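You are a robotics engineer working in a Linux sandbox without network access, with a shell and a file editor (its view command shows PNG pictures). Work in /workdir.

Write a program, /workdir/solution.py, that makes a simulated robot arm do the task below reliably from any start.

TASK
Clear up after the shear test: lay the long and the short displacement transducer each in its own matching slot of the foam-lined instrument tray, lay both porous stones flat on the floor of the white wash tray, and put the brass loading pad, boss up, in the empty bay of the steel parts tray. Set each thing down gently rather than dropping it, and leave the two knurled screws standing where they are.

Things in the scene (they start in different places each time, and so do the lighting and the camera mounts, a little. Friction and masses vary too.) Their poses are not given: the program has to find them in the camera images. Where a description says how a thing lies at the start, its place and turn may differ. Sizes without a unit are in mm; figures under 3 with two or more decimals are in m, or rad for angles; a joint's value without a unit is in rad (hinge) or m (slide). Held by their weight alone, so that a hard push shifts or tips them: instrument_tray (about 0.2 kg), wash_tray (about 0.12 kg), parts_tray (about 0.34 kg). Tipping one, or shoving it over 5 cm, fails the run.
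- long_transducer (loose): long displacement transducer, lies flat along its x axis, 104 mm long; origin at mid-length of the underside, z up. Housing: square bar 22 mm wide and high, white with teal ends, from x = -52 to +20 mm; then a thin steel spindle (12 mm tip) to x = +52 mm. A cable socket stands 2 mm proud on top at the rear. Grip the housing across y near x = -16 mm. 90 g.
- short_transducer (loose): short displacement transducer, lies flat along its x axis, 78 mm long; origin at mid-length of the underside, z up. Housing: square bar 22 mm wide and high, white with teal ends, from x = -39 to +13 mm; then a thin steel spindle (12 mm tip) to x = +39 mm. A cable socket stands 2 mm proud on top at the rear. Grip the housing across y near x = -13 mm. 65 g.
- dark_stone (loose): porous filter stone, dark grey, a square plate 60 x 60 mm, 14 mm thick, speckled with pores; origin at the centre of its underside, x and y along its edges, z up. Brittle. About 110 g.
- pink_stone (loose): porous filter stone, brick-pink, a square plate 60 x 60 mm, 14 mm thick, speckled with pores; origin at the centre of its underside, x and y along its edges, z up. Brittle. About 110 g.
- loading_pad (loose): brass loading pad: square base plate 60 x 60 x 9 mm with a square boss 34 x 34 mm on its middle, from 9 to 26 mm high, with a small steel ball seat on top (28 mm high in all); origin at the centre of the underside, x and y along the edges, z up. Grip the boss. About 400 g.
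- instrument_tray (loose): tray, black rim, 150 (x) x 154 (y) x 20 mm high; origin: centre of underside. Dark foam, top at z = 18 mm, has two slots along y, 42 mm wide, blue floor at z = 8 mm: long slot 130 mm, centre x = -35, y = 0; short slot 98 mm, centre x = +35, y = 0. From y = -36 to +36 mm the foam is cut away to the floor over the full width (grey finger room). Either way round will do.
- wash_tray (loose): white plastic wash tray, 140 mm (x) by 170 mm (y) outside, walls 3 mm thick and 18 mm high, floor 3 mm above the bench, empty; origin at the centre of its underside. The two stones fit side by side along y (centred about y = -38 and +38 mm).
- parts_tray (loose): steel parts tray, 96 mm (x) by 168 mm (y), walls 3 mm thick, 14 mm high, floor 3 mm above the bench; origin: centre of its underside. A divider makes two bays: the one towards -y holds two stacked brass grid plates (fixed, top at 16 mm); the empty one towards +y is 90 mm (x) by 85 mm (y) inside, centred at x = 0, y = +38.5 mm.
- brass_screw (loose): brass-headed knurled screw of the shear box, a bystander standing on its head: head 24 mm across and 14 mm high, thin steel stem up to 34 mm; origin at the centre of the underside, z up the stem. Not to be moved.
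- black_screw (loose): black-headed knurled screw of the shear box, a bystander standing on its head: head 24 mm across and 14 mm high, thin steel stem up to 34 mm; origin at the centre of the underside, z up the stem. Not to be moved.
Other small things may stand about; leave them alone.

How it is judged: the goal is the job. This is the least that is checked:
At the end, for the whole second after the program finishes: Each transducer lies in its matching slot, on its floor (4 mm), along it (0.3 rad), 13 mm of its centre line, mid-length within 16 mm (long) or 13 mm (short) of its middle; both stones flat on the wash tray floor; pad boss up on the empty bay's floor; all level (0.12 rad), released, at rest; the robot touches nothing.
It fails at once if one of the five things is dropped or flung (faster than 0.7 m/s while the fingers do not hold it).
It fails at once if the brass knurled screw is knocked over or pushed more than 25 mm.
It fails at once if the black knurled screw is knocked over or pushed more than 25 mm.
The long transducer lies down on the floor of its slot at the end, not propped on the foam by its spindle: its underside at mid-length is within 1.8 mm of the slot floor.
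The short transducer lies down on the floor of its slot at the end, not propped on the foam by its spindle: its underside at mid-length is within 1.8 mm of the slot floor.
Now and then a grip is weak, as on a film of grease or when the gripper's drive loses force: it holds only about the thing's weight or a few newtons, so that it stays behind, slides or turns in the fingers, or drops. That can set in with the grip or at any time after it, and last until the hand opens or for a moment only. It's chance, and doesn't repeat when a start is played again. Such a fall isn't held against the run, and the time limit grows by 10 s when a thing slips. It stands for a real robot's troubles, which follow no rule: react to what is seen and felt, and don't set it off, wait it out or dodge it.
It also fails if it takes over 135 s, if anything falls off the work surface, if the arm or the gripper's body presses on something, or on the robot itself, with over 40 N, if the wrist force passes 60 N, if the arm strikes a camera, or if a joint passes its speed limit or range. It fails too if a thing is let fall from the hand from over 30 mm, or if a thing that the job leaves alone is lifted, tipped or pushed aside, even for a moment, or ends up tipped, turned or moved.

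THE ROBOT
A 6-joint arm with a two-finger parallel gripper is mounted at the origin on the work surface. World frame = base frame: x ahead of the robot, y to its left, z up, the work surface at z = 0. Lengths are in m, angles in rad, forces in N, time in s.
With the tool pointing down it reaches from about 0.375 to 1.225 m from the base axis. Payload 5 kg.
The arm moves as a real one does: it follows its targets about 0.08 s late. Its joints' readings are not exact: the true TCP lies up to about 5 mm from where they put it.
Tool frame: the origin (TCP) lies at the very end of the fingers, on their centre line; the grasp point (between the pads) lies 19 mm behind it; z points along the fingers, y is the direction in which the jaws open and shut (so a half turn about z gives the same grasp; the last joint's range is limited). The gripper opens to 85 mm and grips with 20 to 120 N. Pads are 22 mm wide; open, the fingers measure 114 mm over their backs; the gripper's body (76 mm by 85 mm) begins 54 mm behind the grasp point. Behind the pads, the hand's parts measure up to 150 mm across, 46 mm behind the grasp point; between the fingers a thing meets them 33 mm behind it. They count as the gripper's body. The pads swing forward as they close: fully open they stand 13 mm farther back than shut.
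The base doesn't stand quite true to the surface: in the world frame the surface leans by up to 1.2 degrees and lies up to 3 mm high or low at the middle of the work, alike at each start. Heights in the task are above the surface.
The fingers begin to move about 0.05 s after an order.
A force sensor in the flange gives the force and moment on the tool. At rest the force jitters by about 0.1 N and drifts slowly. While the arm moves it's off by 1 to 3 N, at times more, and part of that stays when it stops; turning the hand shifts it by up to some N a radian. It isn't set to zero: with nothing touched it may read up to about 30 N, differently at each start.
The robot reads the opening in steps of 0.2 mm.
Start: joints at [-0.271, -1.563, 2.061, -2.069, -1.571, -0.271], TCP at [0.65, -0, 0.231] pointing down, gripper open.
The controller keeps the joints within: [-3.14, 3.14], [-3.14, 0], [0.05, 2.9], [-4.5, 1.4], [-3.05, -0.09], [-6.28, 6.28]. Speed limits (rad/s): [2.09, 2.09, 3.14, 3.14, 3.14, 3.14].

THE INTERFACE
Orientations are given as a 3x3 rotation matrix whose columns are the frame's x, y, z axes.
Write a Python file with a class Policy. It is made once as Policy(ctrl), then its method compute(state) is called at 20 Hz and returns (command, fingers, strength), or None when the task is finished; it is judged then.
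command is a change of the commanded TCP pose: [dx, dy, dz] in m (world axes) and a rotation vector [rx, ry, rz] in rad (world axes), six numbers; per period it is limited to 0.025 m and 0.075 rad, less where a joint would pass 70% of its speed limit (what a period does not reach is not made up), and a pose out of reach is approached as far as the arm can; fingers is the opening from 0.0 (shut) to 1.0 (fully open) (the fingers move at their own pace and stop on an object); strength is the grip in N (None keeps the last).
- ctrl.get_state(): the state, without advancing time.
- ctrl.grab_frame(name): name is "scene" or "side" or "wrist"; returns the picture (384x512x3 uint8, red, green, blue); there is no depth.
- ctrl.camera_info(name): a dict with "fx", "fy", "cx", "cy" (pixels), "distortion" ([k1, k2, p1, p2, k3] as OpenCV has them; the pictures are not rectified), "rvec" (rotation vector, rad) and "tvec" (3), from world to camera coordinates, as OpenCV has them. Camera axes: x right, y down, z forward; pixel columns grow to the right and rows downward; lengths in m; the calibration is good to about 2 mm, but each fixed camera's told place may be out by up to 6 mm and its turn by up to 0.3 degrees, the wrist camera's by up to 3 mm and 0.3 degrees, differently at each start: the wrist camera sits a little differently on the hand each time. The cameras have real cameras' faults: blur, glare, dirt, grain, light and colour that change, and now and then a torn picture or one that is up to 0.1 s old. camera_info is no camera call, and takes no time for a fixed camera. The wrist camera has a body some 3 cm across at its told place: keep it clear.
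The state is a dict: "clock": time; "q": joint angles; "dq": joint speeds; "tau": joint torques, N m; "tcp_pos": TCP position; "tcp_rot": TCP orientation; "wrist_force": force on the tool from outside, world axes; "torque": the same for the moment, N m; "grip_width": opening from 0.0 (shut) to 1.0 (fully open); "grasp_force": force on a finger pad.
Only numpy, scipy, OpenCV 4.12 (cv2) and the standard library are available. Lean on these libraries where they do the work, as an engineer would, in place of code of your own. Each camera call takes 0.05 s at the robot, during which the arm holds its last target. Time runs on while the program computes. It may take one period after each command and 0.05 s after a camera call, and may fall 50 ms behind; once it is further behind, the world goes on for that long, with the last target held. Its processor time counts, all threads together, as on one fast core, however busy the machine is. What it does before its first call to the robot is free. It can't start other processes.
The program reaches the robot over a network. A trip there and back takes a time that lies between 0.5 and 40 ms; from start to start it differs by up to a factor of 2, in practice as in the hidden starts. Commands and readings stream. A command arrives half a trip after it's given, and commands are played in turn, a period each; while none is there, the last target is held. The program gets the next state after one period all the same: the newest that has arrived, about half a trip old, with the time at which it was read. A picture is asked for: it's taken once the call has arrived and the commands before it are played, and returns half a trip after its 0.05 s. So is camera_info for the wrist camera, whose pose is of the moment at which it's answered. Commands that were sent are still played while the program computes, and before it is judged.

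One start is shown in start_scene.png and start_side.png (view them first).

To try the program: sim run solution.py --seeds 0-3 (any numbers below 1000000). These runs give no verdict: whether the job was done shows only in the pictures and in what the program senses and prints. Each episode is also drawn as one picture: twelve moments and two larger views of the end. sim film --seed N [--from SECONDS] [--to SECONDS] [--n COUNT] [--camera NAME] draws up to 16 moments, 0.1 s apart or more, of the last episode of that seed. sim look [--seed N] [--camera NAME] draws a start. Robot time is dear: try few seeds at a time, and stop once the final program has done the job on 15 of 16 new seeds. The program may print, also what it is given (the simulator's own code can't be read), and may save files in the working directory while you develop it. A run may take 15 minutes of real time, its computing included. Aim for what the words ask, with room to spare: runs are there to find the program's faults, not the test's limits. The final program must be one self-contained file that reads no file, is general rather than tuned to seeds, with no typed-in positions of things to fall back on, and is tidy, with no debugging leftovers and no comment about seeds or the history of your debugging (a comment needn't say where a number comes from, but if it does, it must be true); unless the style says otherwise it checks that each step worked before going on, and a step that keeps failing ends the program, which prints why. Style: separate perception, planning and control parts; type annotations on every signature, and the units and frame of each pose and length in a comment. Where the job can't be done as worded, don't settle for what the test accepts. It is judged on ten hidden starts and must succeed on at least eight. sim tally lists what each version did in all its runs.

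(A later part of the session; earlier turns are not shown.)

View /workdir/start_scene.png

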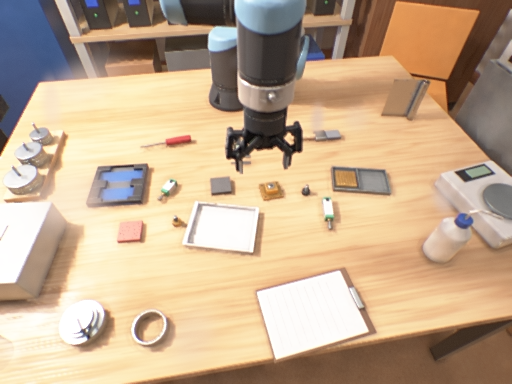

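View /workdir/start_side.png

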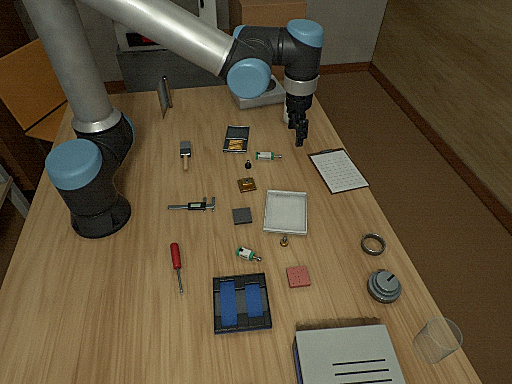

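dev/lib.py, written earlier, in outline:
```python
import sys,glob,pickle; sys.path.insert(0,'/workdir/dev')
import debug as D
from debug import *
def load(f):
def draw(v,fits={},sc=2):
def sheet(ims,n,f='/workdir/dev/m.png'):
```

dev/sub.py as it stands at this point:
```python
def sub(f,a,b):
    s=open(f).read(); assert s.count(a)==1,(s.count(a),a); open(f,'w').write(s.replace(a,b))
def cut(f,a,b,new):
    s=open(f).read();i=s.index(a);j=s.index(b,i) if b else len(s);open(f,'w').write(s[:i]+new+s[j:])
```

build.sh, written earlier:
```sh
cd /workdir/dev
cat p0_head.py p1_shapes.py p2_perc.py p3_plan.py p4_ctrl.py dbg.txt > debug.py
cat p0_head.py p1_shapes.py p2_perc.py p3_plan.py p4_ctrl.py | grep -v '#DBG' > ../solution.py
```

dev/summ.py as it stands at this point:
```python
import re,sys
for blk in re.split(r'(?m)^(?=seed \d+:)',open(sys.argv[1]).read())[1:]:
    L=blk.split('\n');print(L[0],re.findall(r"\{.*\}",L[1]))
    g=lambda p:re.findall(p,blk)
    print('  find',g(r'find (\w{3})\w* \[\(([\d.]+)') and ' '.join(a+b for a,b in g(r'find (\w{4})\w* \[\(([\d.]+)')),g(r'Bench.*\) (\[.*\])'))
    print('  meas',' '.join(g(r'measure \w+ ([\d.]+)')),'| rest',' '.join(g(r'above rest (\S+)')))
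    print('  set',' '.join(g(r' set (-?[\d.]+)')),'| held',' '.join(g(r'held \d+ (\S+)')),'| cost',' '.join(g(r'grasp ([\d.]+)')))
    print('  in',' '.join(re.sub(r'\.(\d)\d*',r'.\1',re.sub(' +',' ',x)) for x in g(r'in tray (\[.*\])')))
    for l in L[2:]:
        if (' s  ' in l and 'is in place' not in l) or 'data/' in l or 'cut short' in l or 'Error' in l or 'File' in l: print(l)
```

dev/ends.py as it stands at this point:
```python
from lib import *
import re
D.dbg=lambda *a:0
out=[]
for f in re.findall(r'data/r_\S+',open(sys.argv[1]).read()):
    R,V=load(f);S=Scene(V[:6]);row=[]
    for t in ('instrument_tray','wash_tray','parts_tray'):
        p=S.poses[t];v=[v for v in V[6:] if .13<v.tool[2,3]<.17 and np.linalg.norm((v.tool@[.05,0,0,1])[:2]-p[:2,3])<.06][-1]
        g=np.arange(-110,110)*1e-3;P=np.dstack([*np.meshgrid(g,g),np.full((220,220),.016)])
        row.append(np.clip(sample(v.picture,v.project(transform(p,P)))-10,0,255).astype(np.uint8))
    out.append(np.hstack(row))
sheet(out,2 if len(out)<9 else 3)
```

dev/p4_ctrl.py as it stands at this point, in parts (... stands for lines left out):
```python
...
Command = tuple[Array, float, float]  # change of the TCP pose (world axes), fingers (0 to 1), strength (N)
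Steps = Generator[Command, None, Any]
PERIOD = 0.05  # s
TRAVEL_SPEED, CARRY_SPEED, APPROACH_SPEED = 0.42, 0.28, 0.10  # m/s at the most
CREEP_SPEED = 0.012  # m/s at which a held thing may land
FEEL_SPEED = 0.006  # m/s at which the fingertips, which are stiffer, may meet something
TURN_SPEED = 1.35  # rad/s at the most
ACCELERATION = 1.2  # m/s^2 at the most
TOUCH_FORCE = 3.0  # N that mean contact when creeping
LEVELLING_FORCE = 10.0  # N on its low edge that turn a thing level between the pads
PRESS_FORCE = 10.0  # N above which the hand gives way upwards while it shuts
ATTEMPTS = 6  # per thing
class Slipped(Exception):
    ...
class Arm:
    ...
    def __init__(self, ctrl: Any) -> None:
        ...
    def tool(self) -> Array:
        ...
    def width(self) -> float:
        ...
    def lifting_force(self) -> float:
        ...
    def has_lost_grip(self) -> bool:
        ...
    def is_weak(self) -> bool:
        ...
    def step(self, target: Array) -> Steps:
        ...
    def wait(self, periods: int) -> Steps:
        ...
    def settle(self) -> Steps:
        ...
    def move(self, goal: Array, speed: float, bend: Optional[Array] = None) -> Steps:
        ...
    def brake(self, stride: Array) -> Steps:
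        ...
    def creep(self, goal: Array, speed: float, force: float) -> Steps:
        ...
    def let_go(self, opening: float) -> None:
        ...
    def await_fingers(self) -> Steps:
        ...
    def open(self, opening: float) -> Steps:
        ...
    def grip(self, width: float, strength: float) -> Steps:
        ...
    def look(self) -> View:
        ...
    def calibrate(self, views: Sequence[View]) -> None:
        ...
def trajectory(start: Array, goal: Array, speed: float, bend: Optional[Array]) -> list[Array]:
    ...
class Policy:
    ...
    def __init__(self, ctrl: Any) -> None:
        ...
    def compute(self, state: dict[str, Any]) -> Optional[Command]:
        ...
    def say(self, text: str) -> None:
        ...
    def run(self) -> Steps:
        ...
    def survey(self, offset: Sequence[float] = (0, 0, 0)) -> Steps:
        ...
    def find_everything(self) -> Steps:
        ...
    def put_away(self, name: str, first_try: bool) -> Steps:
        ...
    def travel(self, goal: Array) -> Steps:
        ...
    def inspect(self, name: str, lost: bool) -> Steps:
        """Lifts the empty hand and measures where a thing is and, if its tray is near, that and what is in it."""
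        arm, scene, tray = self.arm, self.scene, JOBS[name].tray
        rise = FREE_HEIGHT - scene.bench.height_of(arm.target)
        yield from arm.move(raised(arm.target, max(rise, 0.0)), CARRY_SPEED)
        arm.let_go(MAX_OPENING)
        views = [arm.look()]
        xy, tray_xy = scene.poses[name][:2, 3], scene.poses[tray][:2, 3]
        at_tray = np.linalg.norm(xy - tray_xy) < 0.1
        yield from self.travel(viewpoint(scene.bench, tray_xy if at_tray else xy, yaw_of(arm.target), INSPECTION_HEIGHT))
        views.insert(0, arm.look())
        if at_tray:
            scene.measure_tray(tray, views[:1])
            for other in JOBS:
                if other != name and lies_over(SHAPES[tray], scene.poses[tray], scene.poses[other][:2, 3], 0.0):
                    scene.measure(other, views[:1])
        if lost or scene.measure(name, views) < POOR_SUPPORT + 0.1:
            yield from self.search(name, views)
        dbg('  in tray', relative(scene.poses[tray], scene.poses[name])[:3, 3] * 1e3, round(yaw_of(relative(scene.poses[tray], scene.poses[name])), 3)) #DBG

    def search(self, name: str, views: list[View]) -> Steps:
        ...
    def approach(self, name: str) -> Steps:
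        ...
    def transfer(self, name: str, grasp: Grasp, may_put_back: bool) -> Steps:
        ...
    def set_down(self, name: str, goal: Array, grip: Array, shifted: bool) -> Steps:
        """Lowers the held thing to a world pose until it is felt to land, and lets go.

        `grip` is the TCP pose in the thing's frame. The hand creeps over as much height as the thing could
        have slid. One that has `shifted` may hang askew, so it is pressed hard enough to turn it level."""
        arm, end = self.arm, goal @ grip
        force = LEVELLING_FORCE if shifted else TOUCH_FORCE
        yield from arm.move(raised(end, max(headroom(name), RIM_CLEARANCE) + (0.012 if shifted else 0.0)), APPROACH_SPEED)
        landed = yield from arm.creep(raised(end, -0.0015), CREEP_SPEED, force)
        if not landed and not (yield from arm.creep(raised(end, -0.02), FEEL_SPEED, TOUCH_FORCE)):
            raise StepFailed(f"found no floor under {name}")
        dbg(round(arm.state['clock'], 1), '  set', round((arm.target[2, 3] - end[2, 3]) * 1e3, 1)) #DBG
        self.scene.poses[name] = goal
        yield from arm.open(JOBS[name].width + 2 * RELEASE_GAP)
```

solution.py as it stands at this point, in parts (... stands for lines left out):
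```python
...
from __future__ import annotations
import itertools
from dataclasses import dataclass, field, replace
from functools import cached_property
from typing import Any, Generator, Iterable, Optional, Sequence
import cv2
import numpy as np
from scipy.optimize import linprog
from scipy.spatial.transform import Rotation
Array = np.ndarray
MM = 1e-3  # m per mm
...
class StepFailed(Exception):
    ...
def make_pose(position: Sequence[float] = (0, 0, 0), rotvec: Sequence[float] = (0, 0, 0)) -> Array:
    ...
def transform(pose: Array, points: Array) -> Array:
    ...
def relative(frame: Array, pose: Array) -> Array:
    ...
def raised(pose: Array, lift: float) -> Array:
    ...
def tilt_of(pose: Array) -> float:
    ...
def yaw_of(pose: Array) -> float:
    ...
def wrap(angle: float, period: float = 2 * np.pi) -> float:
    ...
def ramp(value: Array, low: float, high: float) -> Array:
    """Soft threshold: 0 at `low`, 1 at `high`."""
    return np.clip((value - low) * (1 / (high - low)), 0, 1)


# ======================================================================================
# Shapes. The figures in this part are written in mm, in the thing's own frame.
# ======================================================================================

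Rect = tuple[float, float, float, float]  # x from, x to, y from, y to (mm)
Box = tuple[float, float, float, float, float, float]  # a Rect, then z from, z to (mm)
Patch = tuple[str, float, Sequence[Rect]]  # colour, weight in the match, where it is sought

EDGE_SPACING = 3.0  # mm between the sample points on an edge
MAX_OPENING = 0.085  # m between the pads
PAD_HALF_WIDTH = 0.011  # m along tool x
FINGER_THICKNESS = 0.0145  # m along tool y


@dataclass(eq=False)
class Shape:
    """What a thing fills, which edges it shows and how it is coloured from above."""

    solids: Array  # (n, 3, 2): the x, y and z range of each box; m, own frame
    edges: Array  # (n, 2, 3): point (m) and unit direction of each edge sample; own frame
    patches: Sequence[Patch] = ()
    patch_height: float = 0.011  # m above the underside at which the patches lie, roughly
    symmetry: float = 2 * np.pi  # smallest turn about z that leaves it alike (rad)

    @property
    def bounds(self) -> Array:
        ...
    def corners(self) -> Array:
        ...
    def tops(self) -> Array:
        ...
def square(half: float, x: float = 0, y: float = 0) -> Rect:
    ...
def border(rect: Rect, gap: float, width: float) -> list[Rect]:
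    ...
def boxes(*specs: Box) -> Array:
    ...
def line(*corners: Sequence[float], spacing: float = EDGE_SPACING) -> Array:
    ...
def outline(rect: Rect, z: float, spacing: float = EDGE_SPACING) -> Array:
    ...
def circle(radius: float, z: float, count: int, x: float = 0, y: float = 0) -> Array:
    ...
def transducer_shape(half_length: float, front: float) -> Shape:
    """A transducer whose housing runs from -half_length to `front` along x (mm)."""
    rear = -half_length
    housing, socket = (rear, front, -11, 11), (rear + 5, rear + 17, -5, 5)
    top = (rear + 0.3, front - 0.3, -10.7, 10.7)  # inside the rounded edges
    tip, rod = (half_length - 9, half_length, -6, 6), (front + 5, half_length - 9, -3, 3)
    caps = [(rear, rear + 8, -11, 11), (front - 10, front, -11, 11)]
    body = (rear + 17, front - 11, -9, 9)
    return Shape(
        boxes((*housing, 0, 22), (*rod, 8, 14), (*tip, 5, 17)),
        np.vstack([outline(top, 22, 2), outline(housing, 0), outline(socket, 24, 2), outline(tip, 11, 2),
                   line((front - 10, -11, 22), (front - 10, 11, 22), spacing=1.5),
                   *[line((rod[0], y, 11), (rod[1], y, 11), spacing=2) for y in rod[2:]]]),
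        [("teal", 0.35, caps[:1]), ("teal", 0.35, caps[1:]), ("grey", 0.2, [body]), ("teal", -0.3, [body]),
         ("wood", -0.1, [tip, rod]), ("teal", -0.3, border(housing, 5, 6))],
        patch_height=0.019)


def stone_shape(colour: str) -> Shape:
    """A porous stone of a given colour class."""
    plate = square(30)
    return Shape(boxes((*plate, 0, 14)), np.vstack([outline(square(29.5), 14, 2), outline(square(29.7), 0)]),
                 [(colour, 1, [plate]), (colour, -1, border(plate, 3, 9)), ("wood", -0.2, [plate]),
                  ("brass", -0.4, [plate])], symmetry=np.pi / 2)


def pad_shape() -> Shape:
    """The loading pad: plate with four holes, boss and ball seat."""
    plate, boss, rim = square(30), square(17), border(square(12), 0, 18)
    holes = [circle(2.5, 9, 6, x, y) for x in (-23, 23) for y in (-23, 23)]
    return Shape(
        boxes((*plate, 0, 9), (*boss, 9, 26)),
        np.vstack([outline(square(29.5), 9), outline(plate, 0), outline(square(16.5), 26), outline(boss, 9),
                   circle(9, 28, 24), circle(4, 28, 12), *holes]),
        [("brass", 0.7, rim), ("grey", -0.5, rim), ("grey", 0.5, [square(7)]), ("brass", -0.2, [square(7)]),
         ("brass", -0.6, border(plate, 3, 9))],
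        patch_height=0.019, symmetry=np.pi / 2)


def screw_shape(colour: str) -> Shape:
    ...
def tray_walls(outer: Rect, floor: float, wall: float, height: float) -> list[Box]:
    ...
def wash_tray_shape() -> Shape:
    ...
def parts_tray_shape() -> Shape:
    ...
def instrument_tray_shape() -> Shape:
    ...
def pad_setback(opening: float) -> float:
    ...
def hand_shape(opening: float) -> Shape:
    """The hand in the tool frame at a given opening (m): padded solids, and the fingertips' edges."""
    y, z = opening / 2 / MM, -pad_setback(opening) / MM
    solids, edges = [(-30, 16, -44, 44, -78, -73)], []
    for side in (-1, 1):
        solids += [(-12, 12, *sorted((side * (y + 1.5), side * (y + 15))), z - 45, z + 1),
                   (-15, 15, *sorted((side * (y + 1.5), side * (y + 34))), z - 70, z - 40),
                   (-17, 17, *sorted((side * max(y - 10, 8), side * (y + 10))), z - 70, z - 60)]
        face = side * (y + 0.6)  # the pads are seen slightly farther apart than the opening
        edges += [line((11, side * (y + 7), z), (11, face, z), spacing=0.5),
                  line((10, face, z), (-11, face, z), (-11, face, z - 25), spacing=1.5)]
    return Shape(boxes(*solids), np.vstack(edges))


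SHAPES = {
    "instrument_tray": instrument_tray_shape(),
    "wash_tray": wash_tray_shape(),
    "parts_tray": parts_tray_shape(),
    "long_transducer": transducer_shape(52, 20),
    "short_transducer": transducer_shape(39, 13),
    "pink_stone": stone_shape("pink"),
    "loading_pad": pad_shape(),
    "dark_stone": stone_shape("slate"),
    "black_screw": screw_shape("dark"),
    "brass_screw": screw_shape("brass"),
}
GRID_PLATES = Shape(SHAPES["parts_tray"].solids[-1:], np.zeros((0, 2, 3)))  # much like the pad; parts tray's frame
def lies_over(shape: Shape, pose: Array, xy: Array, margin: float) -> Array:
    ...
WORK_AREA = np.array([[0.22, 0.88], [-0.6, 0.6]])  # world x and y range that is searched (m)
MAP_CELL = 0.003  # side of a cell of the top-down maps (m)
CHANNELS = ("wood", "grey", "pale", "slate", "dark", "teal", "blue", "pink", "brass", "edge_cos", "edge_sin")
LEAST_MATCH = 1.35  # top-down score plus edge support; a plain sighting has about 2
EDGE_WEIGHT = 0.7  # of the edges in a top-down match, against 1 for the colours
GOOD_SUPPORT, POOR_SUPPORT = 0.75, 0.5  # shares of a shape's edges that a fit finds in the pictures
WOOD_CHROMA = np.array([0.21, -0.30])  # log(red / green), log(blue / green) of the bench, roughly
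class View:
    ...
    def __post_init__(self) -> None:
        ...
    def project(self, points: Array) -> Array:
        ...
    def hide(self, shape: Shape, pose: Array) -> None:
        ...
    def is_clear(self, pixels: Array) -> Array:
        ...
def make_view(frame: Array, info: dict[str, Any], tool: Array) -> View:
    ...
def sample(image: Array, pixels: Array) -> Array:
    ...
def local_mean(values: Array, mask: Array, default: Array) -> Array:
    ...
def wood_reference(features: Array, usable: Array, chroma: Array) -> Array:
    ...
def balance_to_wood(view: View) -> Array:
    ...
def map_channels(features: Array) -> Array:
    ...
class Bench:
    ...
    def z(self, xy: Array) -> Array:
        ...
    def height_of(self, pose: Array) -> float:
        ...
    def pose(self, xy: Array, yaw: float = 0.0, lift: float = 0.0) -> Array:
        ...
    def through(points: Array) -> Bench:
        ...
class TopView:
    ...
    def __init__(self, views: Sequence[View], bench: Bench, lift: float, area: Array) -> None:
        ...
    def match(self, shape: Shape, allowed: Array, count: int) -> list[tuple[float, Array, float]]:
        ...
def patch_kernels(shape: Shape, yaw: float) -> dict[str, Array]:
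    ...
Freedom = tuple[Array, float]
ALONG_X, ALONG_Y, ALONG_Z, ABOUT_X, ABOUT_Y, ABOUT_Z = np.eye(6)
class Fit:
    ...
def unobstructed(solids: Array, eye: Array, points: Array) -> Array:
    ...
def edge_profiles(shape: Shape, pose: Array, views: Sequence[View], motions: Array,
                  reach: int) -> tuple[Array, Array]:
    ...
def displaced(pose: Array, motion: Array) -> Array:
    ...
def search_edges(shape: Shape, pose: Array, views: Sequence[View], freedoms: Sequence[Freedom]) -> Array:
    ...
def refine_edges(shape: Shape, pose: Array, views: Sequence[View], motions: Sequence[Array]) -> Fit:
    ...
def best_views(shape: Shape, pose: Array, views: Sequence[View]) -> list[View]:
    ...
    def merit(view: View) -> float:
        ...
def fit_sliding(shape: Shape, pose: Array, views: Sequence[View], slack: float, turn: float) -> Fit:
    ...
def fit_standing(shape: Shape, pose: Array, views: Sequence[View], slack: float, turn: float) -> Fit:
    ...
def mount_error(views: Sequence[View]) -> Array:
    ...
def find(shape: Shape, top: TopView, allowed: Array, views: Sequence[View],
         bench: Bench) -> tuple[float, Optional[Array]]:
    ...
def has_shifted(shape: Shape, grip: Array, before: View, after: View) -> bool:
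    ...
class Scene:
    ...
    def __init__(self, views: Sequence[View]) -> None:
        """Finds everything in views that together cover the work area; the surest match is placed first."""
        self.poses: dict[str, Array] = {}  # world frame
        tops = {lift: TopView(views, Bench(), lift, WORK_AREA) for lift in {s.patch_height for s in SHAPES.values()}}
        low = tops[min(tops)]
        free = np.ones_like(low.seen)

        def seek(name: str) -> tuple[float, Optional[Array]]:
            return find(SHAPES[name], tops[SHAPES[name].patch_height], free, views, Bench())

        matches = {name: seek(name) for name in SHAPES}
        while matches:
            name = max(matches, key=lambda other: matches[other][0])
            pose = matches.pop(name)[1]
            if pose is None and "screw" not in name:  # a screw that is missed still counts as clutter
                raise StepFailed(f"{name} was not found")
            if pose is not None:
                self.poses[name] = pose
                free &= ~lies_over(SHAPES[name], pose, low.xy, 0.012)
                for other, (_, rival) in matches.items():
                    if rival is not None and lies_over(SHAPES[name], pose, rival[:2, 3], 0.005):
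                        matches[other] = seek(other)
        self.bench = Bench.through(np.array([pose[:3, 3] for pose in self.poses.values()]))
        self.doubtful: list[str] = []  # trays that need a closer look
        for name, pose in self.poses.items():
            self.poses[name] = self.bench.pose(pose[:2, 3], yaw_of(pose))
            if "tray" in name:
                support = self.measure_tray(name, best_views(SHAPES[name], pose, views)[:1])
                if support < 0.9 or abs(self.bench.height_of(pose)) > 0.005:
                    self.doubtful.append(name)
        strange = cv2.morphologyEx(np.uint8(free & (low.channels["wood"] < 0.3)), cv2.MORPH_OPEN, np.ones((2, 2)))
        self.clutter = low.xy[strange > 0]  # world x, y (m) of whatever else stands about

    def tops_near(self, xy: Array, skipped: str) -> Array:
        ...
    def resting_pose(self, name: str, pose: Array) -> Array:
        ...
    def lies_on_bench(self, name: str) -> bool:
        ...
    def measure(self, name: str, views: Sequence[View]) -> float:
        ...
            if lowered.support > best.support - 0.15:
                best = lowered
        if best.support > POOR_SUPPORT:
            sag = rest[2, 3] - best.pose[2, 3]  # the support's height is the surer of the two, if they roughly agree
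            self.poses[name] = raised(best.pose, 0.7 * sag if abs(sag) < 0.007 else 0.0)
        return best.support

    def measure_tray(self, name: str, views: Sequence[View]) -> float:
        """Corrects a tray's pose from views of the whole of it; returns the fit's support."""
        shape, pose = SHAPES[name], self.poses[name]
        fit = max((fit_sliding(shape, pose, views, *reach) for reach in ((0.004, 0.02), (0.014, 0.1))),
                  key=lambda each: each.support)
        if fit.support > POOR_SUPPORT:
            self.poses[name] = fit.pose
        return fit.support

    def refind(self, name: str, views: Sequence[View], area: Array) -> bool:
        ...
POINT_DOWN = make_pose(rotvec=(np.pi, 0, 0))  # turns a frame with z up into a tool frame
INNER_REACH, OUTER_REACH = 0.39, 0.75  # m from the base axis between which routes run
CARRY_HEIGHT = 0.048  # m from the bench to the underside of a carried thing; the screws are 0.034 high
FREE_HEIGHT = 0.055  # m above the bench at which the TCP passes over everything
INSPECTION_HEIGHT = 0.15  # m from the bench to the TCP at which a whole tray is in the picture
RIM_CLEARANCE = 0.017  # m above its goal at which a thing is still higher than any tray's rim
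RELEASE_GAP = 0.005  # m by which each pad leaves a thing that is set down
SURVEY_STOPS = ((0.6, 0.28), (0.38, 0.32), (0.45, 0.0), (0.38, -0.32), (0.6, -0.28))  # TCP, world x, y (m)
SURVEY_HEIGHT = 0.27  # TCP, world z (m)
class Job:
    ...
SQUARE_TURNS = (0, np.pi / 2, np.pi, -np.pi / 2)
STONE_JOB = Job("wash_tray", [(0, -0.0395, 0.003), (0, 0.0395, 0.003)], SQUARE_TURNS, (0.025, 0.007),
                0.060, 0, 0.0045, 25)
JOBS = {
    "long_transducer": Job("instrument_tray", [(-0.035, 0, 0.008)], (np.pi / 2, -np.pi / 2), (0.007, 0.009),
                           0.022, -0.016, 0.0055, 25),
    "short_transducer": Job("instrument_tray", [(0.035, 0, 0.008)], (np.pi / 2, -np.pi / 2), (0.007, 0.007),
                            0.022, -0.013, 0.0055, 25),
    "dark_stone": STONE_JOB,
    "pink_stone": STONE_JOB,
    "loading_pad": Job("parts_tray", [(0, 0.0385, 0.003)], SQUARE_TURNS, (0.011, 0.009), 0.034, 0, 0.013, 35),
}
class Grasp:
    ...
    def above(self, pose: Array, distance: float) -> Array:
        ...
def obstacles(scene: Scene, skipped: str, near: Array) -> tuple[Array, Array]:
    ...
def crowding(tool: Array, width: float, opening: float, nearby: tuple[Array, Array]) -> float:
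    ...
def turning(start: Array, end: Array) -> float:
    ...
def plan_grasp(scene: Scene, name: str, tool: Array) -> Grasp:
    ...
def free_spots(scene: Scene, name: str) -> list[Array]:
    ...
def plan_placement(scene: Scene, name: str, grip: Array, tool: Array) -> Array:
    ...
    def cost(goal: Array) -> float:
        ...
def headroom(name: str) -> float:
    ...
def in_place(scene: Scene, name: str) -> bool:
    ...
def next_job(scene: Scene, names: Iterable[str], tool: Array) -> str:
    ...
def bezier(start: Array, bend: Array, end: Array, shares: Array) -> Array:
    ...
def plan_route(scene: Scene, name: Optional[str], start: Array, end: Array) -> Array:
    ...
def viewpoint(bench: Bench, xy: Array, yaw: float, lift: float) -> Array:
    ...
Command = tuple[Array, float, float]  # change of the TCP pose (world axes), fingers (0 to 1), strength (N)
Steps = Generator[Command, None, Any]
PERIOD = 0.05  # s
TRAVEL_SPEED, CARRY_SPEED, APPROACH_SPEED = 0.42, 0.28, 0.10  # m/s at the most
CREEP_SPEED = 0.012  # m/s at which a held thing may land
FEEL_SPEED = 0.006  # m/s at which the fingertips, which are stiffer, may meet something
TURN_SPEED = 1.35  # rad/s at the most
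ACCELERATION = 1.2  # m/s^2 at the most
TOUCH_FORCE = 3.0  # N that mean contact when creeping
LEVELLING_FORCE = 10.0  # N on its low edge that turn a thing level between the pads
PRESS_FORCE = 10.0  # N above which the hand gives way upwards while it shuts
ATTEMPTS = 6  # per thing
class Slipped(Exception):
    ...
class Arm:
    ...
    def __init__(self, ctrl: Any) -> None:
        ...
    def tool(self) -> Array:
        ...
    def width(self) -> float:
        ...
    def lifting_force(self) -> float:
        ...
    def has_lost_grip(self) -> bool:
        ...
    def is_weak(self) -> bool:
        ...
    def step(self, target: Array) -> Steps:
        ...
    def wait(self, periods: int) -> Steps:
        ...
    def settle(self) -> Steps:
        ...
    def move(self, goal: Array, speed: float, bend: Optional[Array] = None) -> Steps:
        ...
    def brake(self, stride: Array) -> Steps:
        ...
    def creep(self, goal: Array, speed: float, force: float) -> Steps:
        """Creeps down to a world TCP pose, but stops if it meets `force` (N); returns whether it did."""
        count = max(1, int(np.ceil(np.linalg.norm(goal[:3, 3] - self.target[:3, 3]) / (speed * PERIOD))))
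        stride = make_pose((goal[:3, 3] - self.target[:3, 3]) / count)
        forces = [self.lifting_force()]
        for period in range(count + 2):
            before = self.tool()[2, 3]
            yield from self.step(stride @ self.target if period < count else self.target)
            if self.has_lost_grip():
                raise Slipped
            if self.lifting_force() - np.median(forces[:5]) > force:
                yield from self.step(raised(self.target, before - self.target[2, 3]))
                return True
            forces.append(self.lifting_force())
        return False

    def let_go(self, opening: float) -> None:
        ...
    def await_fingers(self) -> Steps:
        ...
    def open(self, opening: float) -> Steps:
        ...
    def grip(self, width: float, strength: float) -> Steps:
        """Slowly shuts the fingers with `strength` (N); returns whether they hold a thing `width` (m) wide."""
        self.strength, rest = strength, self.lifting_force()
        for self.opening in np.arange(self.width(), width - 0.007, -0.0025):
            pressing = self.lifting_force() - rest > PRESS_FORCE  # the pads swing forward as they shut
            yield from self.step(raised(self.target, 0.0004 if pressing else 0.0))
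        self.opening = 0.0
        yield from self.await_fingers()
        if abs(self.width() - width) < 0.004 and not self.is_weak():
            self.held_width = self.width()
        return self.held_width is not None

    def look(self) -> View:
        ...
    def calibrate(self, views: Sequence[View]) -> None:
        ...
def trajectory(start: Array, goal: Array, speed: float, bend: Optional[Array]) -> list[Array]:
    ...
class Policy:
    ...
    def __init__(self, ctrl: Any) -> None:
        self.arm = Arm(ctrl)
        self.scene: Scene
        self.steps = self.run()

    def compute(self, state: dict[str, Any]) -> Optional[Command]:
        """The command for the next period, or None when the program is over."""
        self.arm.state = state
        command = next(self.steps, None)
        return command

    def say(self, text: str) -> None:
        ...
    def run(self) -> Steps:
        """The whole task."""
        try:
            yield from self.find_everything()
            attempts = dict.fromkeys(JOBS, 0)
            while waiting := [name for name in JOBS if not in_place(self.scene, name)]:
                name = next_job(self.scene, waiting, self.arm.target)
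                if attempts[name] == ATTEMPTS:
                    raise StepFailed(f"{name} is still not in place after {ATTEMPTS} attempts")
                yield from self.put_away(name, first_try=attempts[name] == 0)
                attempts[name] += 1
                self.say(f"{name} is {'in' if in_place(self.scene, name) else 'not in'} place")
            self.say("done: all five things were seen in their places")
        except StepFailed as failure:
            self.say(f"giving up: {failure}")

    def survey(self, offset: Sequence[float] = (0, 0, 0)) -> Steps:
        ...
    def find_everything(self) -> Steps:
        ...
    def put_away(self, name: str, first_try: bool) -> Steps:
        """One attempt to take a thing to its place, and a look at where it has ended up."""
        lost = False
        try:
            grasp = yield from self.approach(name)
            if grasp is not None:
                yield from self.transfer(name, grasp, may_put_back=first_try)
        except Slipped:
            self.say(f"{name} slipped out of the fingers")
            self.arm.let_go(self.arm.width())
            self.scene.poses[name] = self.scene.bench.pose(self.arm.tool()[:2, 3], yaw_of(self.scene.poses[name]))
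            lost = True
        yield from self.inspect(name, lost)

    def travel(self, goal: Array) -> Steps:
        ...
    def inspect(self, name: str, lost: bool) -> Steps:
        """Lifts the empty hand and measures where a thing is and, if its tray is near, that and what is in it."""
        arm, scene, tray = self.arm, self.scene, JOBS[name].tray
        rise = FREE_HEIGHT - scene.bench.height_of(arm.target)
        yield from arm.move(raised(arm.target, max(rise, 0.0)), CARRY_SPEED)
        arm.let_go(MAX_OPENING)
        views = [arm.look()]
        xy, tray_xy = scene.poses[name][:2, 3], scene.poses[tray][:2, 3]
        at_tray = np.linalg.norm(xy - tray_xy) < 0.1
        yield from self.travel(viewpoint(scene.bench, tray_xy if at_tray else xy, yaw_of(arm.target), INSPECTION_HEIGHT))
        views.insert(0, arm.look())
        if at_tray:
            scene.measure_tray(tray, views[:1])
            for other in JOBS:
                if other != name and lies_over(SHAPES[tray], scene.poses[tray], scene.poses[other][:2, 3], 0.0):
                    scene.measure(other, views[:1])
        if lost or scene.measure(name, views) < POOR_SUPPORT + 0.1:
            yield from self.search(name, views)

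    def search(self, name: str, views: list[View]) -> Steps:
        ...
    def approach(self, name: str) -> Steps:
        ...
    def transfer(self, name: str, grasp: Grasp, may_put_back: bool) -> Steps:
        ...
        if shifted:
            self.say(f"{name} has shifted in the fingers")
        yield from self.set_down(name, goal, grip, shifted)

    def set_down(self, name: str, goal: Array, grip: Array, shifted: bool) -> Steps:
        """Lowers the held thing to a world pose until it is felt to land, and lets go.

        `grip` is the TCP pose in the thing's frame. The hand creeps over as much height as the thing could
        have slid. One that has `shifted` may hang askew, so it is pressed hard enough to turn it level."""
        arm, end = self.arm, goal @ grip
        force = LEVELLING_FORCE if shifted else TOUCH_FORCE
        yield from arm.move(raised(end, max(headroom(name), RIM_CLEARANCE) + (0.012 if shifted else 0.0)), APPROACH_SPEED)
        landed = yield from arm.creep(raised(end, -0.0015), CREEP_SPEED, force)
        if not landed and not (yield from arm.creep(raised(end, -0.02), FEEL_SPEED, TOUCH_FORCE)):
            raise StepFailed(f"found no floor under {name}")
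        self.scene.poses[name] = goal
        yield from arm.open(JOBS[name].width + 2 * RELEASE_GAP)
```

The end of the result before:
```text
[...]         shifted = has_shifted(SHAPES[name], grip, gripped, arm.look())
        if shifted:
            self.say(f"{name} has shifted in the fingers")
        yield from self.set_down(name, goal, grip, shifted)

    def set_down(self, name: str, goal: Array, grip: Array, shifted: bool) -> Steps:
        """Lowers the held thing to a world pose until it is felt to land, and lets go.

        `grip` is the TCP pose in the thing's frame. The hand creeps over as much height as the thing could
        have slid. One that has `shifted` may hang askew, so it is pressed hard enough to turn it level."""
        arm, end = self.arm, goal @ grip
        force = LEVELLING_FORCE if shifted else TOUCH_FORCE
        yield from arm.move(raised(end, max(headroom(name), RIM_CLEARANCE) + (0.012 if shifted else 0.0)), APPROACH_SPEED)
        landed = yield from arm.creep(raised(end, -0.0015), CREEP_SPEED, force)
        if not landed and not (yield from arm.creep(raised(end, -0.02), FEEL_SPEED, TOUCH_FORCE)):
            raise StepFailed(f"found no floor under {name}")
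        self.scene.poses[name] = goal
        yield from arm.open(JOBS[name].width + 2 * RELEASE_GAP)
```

```bash
cd /workdir; grep -E -B7 ' set [3-9]\.' dev/out.txt | cut -c1-140; cat > dev/t9.py <<'E'
from lib import *
import re
txt=open('dev/out.txt').read()
for blk in re.split(r'(?m)^(?=seed \d+:)',txt)[1:]:
    R,V=load(re.findall(r'data/r_\S+',blk)[0])
    for t in re.findall(r'([\d.]+) +set [3-9]\.',blk): print('--');trace(R,float(t)-.25,float(t)+.3)
E
python3 dev/t9.py
```

```text
      in tray [56.668  8.649 12.567] -1.87
      22.5 s  short_transducer is not in place
    22.5 pick short_transducer
      measure short_transducer 0.95 [ 0.451  0.062 -0.397] yaw 0.006 above rest -1.2 tilt 0.33 0.36
      grasp 0.25 0.046 [-0.013  0.   ]
      gripped 24.4 22.6
      held 17 0.82
    33.2   set 4.8
--
      in tray [30.597 30.741 12.573] -1.738
      22.2 s  short_transducer is not in place
    22.2 pick short_transducer
      measure short_transducer 0.99 [ 0.277  0.107 -0.586] yaw -0.005 above rest -1.1 tilt 0.25 0.25
      grasp 0.37 0.034 [-0.013  0.   ]
      gripped 21.4 25.7
      held 18 0.94
    32.3   set 5.9
--
     100.2 s  loading_pad is in place
    100.2 pick pink_stone
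      measure pink_stone 0.93 [ 0.136  1.155 -0.212] yaw 0.001 above rest -0.2 tilt 0.02 0.02
      grasp 0.02 0.084 [0. 0.]
      gripped 59.0 27.1
      held 25 1.0
      held 25 0.96
    109.4   set 4.2
--
32.97 z 19.7 tgt 18.8 F [ 4.2 12.3  3.3] M [-0.3   0.07  0.17] w 24.4/0 g 22.6
33.02 z 19.1 tgt 18.2 F [ 4.3 12.1  3.1] M [-0.31  0.07  0.19] w 24.4/0 g 22.6
33.07 z 18.5 tgt 17.6 F [ 3.8 12.2  4. ] M [-0.32  0.06  0.19] w 24.4/0 g 22.6
33.12 z 18.0 tgt 17.0 F [ 3.6 12.   5.9] M [-0.39  0.08  0.18] w 24.4/0 g 22.6
33.17 z 17.5 tgt 16.4 F [ 3.3 11.8  9.2] M [-0.47  0.27  0.18] w 24.4/0 g 22.5
33.22 z 17.2 tgt 18.0 F [ 4.9 12.  10.7] M [-0.33 -0.14  0.17] w 24.2/0 g 22.4
33.27 z 17.6 tgt 18.0 F [ 3.8 13.3  5.8] M [-0.13  0.01  0.19] w 24.2/32 g 22.8
33.32 z 18.0 tgt 18.0 F [ 3.9 12.6  4.2] M [-0.3   0.06  0.18] w 28.9/32 g 0.0
33.37 z 18.0 tgt 18.0 F [ 3.8 12.5  4.1] M [-0.3   0.07  0.18] w 31.9/32 g 0.0
33.42 z 18.0 tgt 18.2 F [ 4.1 12.3  3.6] M [-0.3   0.07  0.17] w 31.9/32 g 0.0
33.47 z 18.2 tgt 20.3 F [ 4.2 12.4  3.1] M [-0.29  0.05  0.17] w 31.9/32 g 0.0
--
32.07 z 22.6 tgt 21.7 F [-9.8 24.4  7.2] M [-0.78 -0.44  0.42] w 21.8/0 g 5.0
32.12 z 22.0 tgt 21.1 F [-10.   24.6   6.8] M [-0.77 -0.44  0.42] w 21.8/0 g 4.0
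32.17 z 21.4 tgt 20.5 F [-10.   24.9   6.6] M [-0.78 -0.44  0.41] w 20.9/0 g 31.5
32.22 z 20.8 tgt 20.0 F [-10.   24.1   6.3] M [-0.78 -0.44  0.4 ] w 20.9/0 g 31.5
32.27 z 20.3 tgt 19.4 F [-10.3  25.4   9.9] M [-0.58 -0.37  0.4 ] w 20.9/0 g 31.9
32.32 z 20.0 tgt 20.8 F [-10.3  27.5  18.7] M [-0.29 -0.1   0.41] w 20.9/0 g 33.0
32.37 z 20.4 tgt 20.8 F [-9.2 24.9  6.9] M [-0.81 -0.45  0.44] w 20.9/32 g 31.5
32.42 z 20.7 tgt 20.8 F [-9.4 24.5  7.4] M [-0.77 -0.42  0.42] w 25.6/32 g 0.0
32.47 z 20.9 tgt 20.8 F [-9.6 24.7  7.1] M [-0.79 -0.42  0.42] w 31.5/32 g 0.0
32.52 z 20.8 tgt 21.1 F [-10.1  24.6   7. ] M [-0.78 -0.43  0.42] w 31.9/32 g 0.0
32.57 z 21.1 tgt 23.2 F [-10.3  24.5   6.4] M [-0.78 -0.45  0.42] w 31.9/32 g 0.0
--
109.18 z 6.4 tgt 5.5 F [-6.9 20.6  6.7] M [-0.61 -0.03 -0.42] w 58.7/0 g 32.9
109.23 z 5.8 tgt 4.9 F [-7.  20.8  6.5] M [-0.61 -0.05 -0.42] w 58.7/0 g 32.9
109.28 z 5.2 tgt 4.3 F [-7.2 21.1  8.4] M [-0.5   0.09 -0.43] w 58.7/0 g 33.1
109.33 z 4.7 tgt 3.7 F [-8.7 22.4 13.1] M [-0.39  0.49 -0.48] w 58.7/0 g 33.6
109.38 z 4.4 tgt 5.2 F [-12.   21.9  23.6] M [-0.49  1.72 -0.5 ] w 58.7/0 g 34.7
109.43 z 4.8 tgt 5.2 F [-7.5 18.7 10.8] M [-1.14  0.18 -0.42] w 58.7/70 g 33.3
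109.48 z 5.1 tgt 5.2 F [-6.7 20.3  7.5] M [-0.61 -0.04 -0.42] w 63.2/70 g 0.0
109.53 z 5.2 tgt 5.2 F [-6.4 19.9  7.6] M [-0.6  -0.05 -0.42] w 69.3/70 g 0.0
109.58 z 5.2 tgt 5.4 F [-6.8 20.1  7.5] M [-0.61 -0.04 -0.42] w 70.0/70 g 0.0
109.63 z 5.4 tgt 7.0 F [-7.  19.9  6.6] M [-0.6  -0.05 -0.41] w 70.0/70 g 0.0
109.68 z 6.3 tgt 11.0 F [-7.  20.5  5.8] M [-0.63 -0.04 -0.42] w 70.0/70 g 0.0
```

```bash
cd /workdir/dev; python3 - <<'E'
from sub import *
f='p4_ctrl.py'
cut(f,"        `grip` is the TCP pose in the thing's frame. The hand creeps","        dbg(round(arm.state['clock'], 1), '  set'",'''        `grip` is the TCP pose in the thing's frame. The hand creeps over as much height as the thing could
        have slid, and more if it has `shifted`. A thing that lands early may hang askew and is pressed level."""
        arm, end = self.arm, goal @ grip
        start = max(headroom(name), RIM_CLEARANCE) + (0.012 if shifted else 0.0)
        yield from arm.move(raised(end, start), APPROACH_SPEED)
        landed = yield from arm.creep(raised(end, -0.0015), CREEP_SPEED, TOUCH_FORCE)
        if landed and arm.target[2, 3] - end[2, 3] > 0.003:
            landed = yield from arm.creep(raised(end, -0.0015), FEEL_SPEED, LEVELLING_FORCE)
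        if not landed and not (yield from arm.creep(raised(end, -0.02), FEEL_SPEED, TOUCH_FORCE)):
            raise StepFailed(f"found no floor under {name}")
''')
sub(f,"""before - self.target[2, 3]))
""","""before - self.target[2, 3]))
                yield from self.wait(2)
""")
sub(f,"""        for self.opening in np.arange(self.width(), width - 0.007, -0.0025):
""","""        for opening in np.arange(self.width(), width - 0.007, -0.0025):
            self.opening = float(opening)
""")
cut(f,"        yield from self.travel(viewpoint(scene.bench, tray_xy if at_tray","        dbg('  in tray'",'''        middle = tray_xy if at_tray else xy
        yield from self.travel(viewpoint(scene.bench, middle, yaw_of(arm.target), INSPECTION_HEIGHT))
        views.insert(0, arm.look())
        if at_tray:
            scene.measure_tray(tray, views[:1])
        if lost or scene.measure(name, views) < POOR_SUPPORT + 0.1:
            yield from self.search(name, views)
        for other in JOBS:
            if at_tray and other != name and lies_over(SHAPES[tray], scene.poses[tray], scene.poses[other][:2, 3], 0):
                scene.measure(other, views[:1])
        scene.check_upright(name, views)
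''')
sub(f,"""            self.say("done: all five""","""            if self.scene.overturned:
                raise StepFailed("not seen to be right side up: " + ", ".join(sorted(self.scene.overturned)))
            self.say("done: all five""")
sub(f,"""        command = next(self.steps, None)
        if command is None: dump() #DBG
        return command
""","""        command = next(self.steps, None) #DBG
        if command is None: dump() #DBG
        return command #DBG
        return next(self.steps, None)
""")
sub(f,"""            self.scene.poses[name] = self.scene.bench.pose(self.arm.tool()[:2, 3], yaw_of(self.scene.poses[name]))
""","""            self.scene.poses[name] = self.scene.bench.pose(self.arm.tool()[:2, 3])  # where to start looking
""")
sub(f,"self.scene: Scene\n","self.scene: Scene  # built from the survey\n")
f='p2_perc.py'
sub(f,"    def measure_tray(",'''    def check_upright(self, name: str, views: Sequence[View]) -> None:
        """Notes whether the mark on a thing's top, if it has one, shows in the views."""
        shape = SHAPES[name]
        if shape.top_mark is not None:
            mark = refine_edges(replace(shape, edges=shape.top_mark), self.poses[name], views, [ALONG_X, ALONG_Y])
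            dbg('  upright', round(mark.support, 2)) #DBG
            self.overturned.discard(name)
            if mark.support < POOR_SUPPORT:
                self.overturned.add(name)

    def measure_tray(''')
sub(f,"""        tops = {lift""","""        self.overturned: set[str] = set()  # things whose top was not seen at the last look
        tops = {lift""")
f='p1_shapes.py'
sub(f,"leaves it alike (rad)\n","leaves it alike (rad)\n    top_mark: Optional[Array] = None  # as `edges`: a feature that shows only when it is right side up\n")
sub(f,"        patch_height=0.019)\n","        patch_height=0.019, top_mark=outline(socket, 24, 1))\n")
sub(f,"patch_height=0.019, symmetry=np.pi / 2)","patch_height=0.019, symmetry=np.pi / 2, top_mark=circle(4, 28, 24))")
cut(f,"def stone_shape(","def pad_shape(",'''def stone_shape(**colours: float) -> Shape:
    """A porous stone, from the colour classes that set it off and their weights."""
    plate = square(30)
    patches = [("wood", -0.2, [plate]), ("brass", -0.4, [plate])]
    for colour, weight in colours.items():
        patches += [(colour, weight, [plate]), (colour, -weight, border(plate, 3, 9))]
    return Shape(boxes((*plate, 0, 14)), np.vstack([outline(square(29.5), 14, 2), outline(square(29.7), 0)]),
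                 patches, symmetry=np.pi / 2)


''')
sub(f,'stone_shape("pink")','stone_shape(pink=1.0)')
sub(f,'stone_shape("slate")','stone_shape(slate=0.7, dark=0.5)')
sub(f,"the pads are seen slightly farther apart than the opening","the pads stand a little farther apart than the opening reads")
E
sh build.sh; cd ..; awk 'length>120{print FILENAME": "FNR}' solution.py; python3 -m pyflakes solution.py 2>&1 | head; cat > dev/t10.py <<'E'
from lib import *
for f in sorted(glob.glob('data/r_27*')):
    got=[];D.dbg=lambda *a:got.append(a)
    R,V=load(f);S=Scene(V[:6])
    ds=[a[2][0][0] for a in got if a[0]=='  find' and a[1]=='dark_stone'];res=[]
    for n in JOBS:
        t=JOBS[n].tray;p=S.poses[t];i=[i for i,v in enumerate(V) if i>6 and .13<v.tool[2,3]<.17 and np.linalg.norm((v.tool@[.05,0,0,1])[:2]-p[:2,3])<.06]
        if not i: continue
        vs=[V[i[-1]],V[i[-1]-1]];got.clear()
        if S.refind(n,vs,p[:2,3,None]+np.array([-.16,.16])):
            sc=got[0][2][0][0];S.measure(n,vs);got.clear();S.check_upright(n,vs);u=[a[1] for a in got]
            if 'trans' in n:
                q=S.poses[n];S.poses[n]=q@make_pose((2*SHAPES[n].solids[0,0].mean(),0,0),(0,0,np.pi));got.clear();S.check_upright(n,vs);u+=[got[0][1]];S.poses[n]=q
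            res.append((n[:4],sc,int(in_place(S,n)),*u))
    print(ds,*res)
E
OMP_NUM_THREADS=1 python3 dev/t10.py
```

```text
[2.53] ('long', 2.12, 1, 0.99, 0.74) ('shor', 2.12, 1, 1.0, 0.51) ('dark', 1.79, 1) ('pink', 2.49, 1) ('load', 1.97, 1, 1.0)
[2.35] ('long', 2.06, 1, 0.94, 0.5) ('shor', 2.14, 1, 1.0, 0.72) ('dark', 1.74, 1) ('pink', 2.43, 1) ('load', 2.25, 1, 1.0)
[2.39] ('long', 2.18, 1, 1.0, 0.73) ('shor', 2.07, 1, 1.0, 0.5) ('dark', 1.83, 1) ('pink', 2.51, 1) ('load', 2.37, 1, 1.0)
[2.54] ('long', 2.16, 1, 1.0, 0.5) ('shor', 2.14, 1, 1.0, 0.5) ('dark', 1.94, 1) ('pink', 2.5, 1) ('load', 2.09, 1, 1.0)
[2.39] ('shor', 1.75, 1, 0.76, 0.42) ('pink', 2.5, 0)
[2.6] ('long', 2.16, 1, 1.0, 0.5) ('shor', 2.08, 1, 1.0, 0.5) ('dark', 1.88, 1) ('pink', 2.49, 1) ('load', 2.29, 1, 1.0)
[2.42] ('long', 2.15, 1, 0.98, 0.5) ('shor', 2.11, 1, 1.0, 0.73) ('dark', 1.71, 1) ('pink', 2.43, 1) ('load', 2.26, 1, 1.0)
[2.5] ('long', 2.14, 1, 1.0, 0.36) ('shor', 2.1, 1, 1.0, 0.5) ('dark', 1.81, 1) ('pink', 2.47, 1) ('load', 2.4, 1, 1.0)
[2.38] ('long', 2.16, 1, 1.0, 0.67) ('shor', 2.1, 1, 1.0, 0.5) ('dark', 1.61, 0) ('pink', 2.47, 1) ('load', 2.23, 1, 1.0)
[2.32] ('long', 2.13, 1, 1.0, 0.5) ('shor', 2.08, 1, 1.0, 0.5) ('dark', 1.6, 1) ('pink', 2.54, 1) ('load', 2.19, 1, 1.0)
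[2.27] ('long', 2.15, 1, 1.0, 0.24) ('shor', 2.1, 1, 1.0, 0.73) ('dark', 1.56, 0) ('pink', 2.49, 1) ('load', 2.32, 1, 1.0)
[2.41] ('long', 2.12, 1, 1.0, 0.61) ('shor', 2.09, 1, 1.0, 0.5) ('dark', 1.59, 0) ('pink', 2.46, 1) ('load', 2.11, 1, 0.99)
[2.39] ('long', 2.19, 1, 1.0, 0.5) ('shor', 2.11, 1, 1.0, 0.5) ('dark', 1.86, 1) ('pink', 2.55, 1) ('load', 1.88, 1, 1.0)
```

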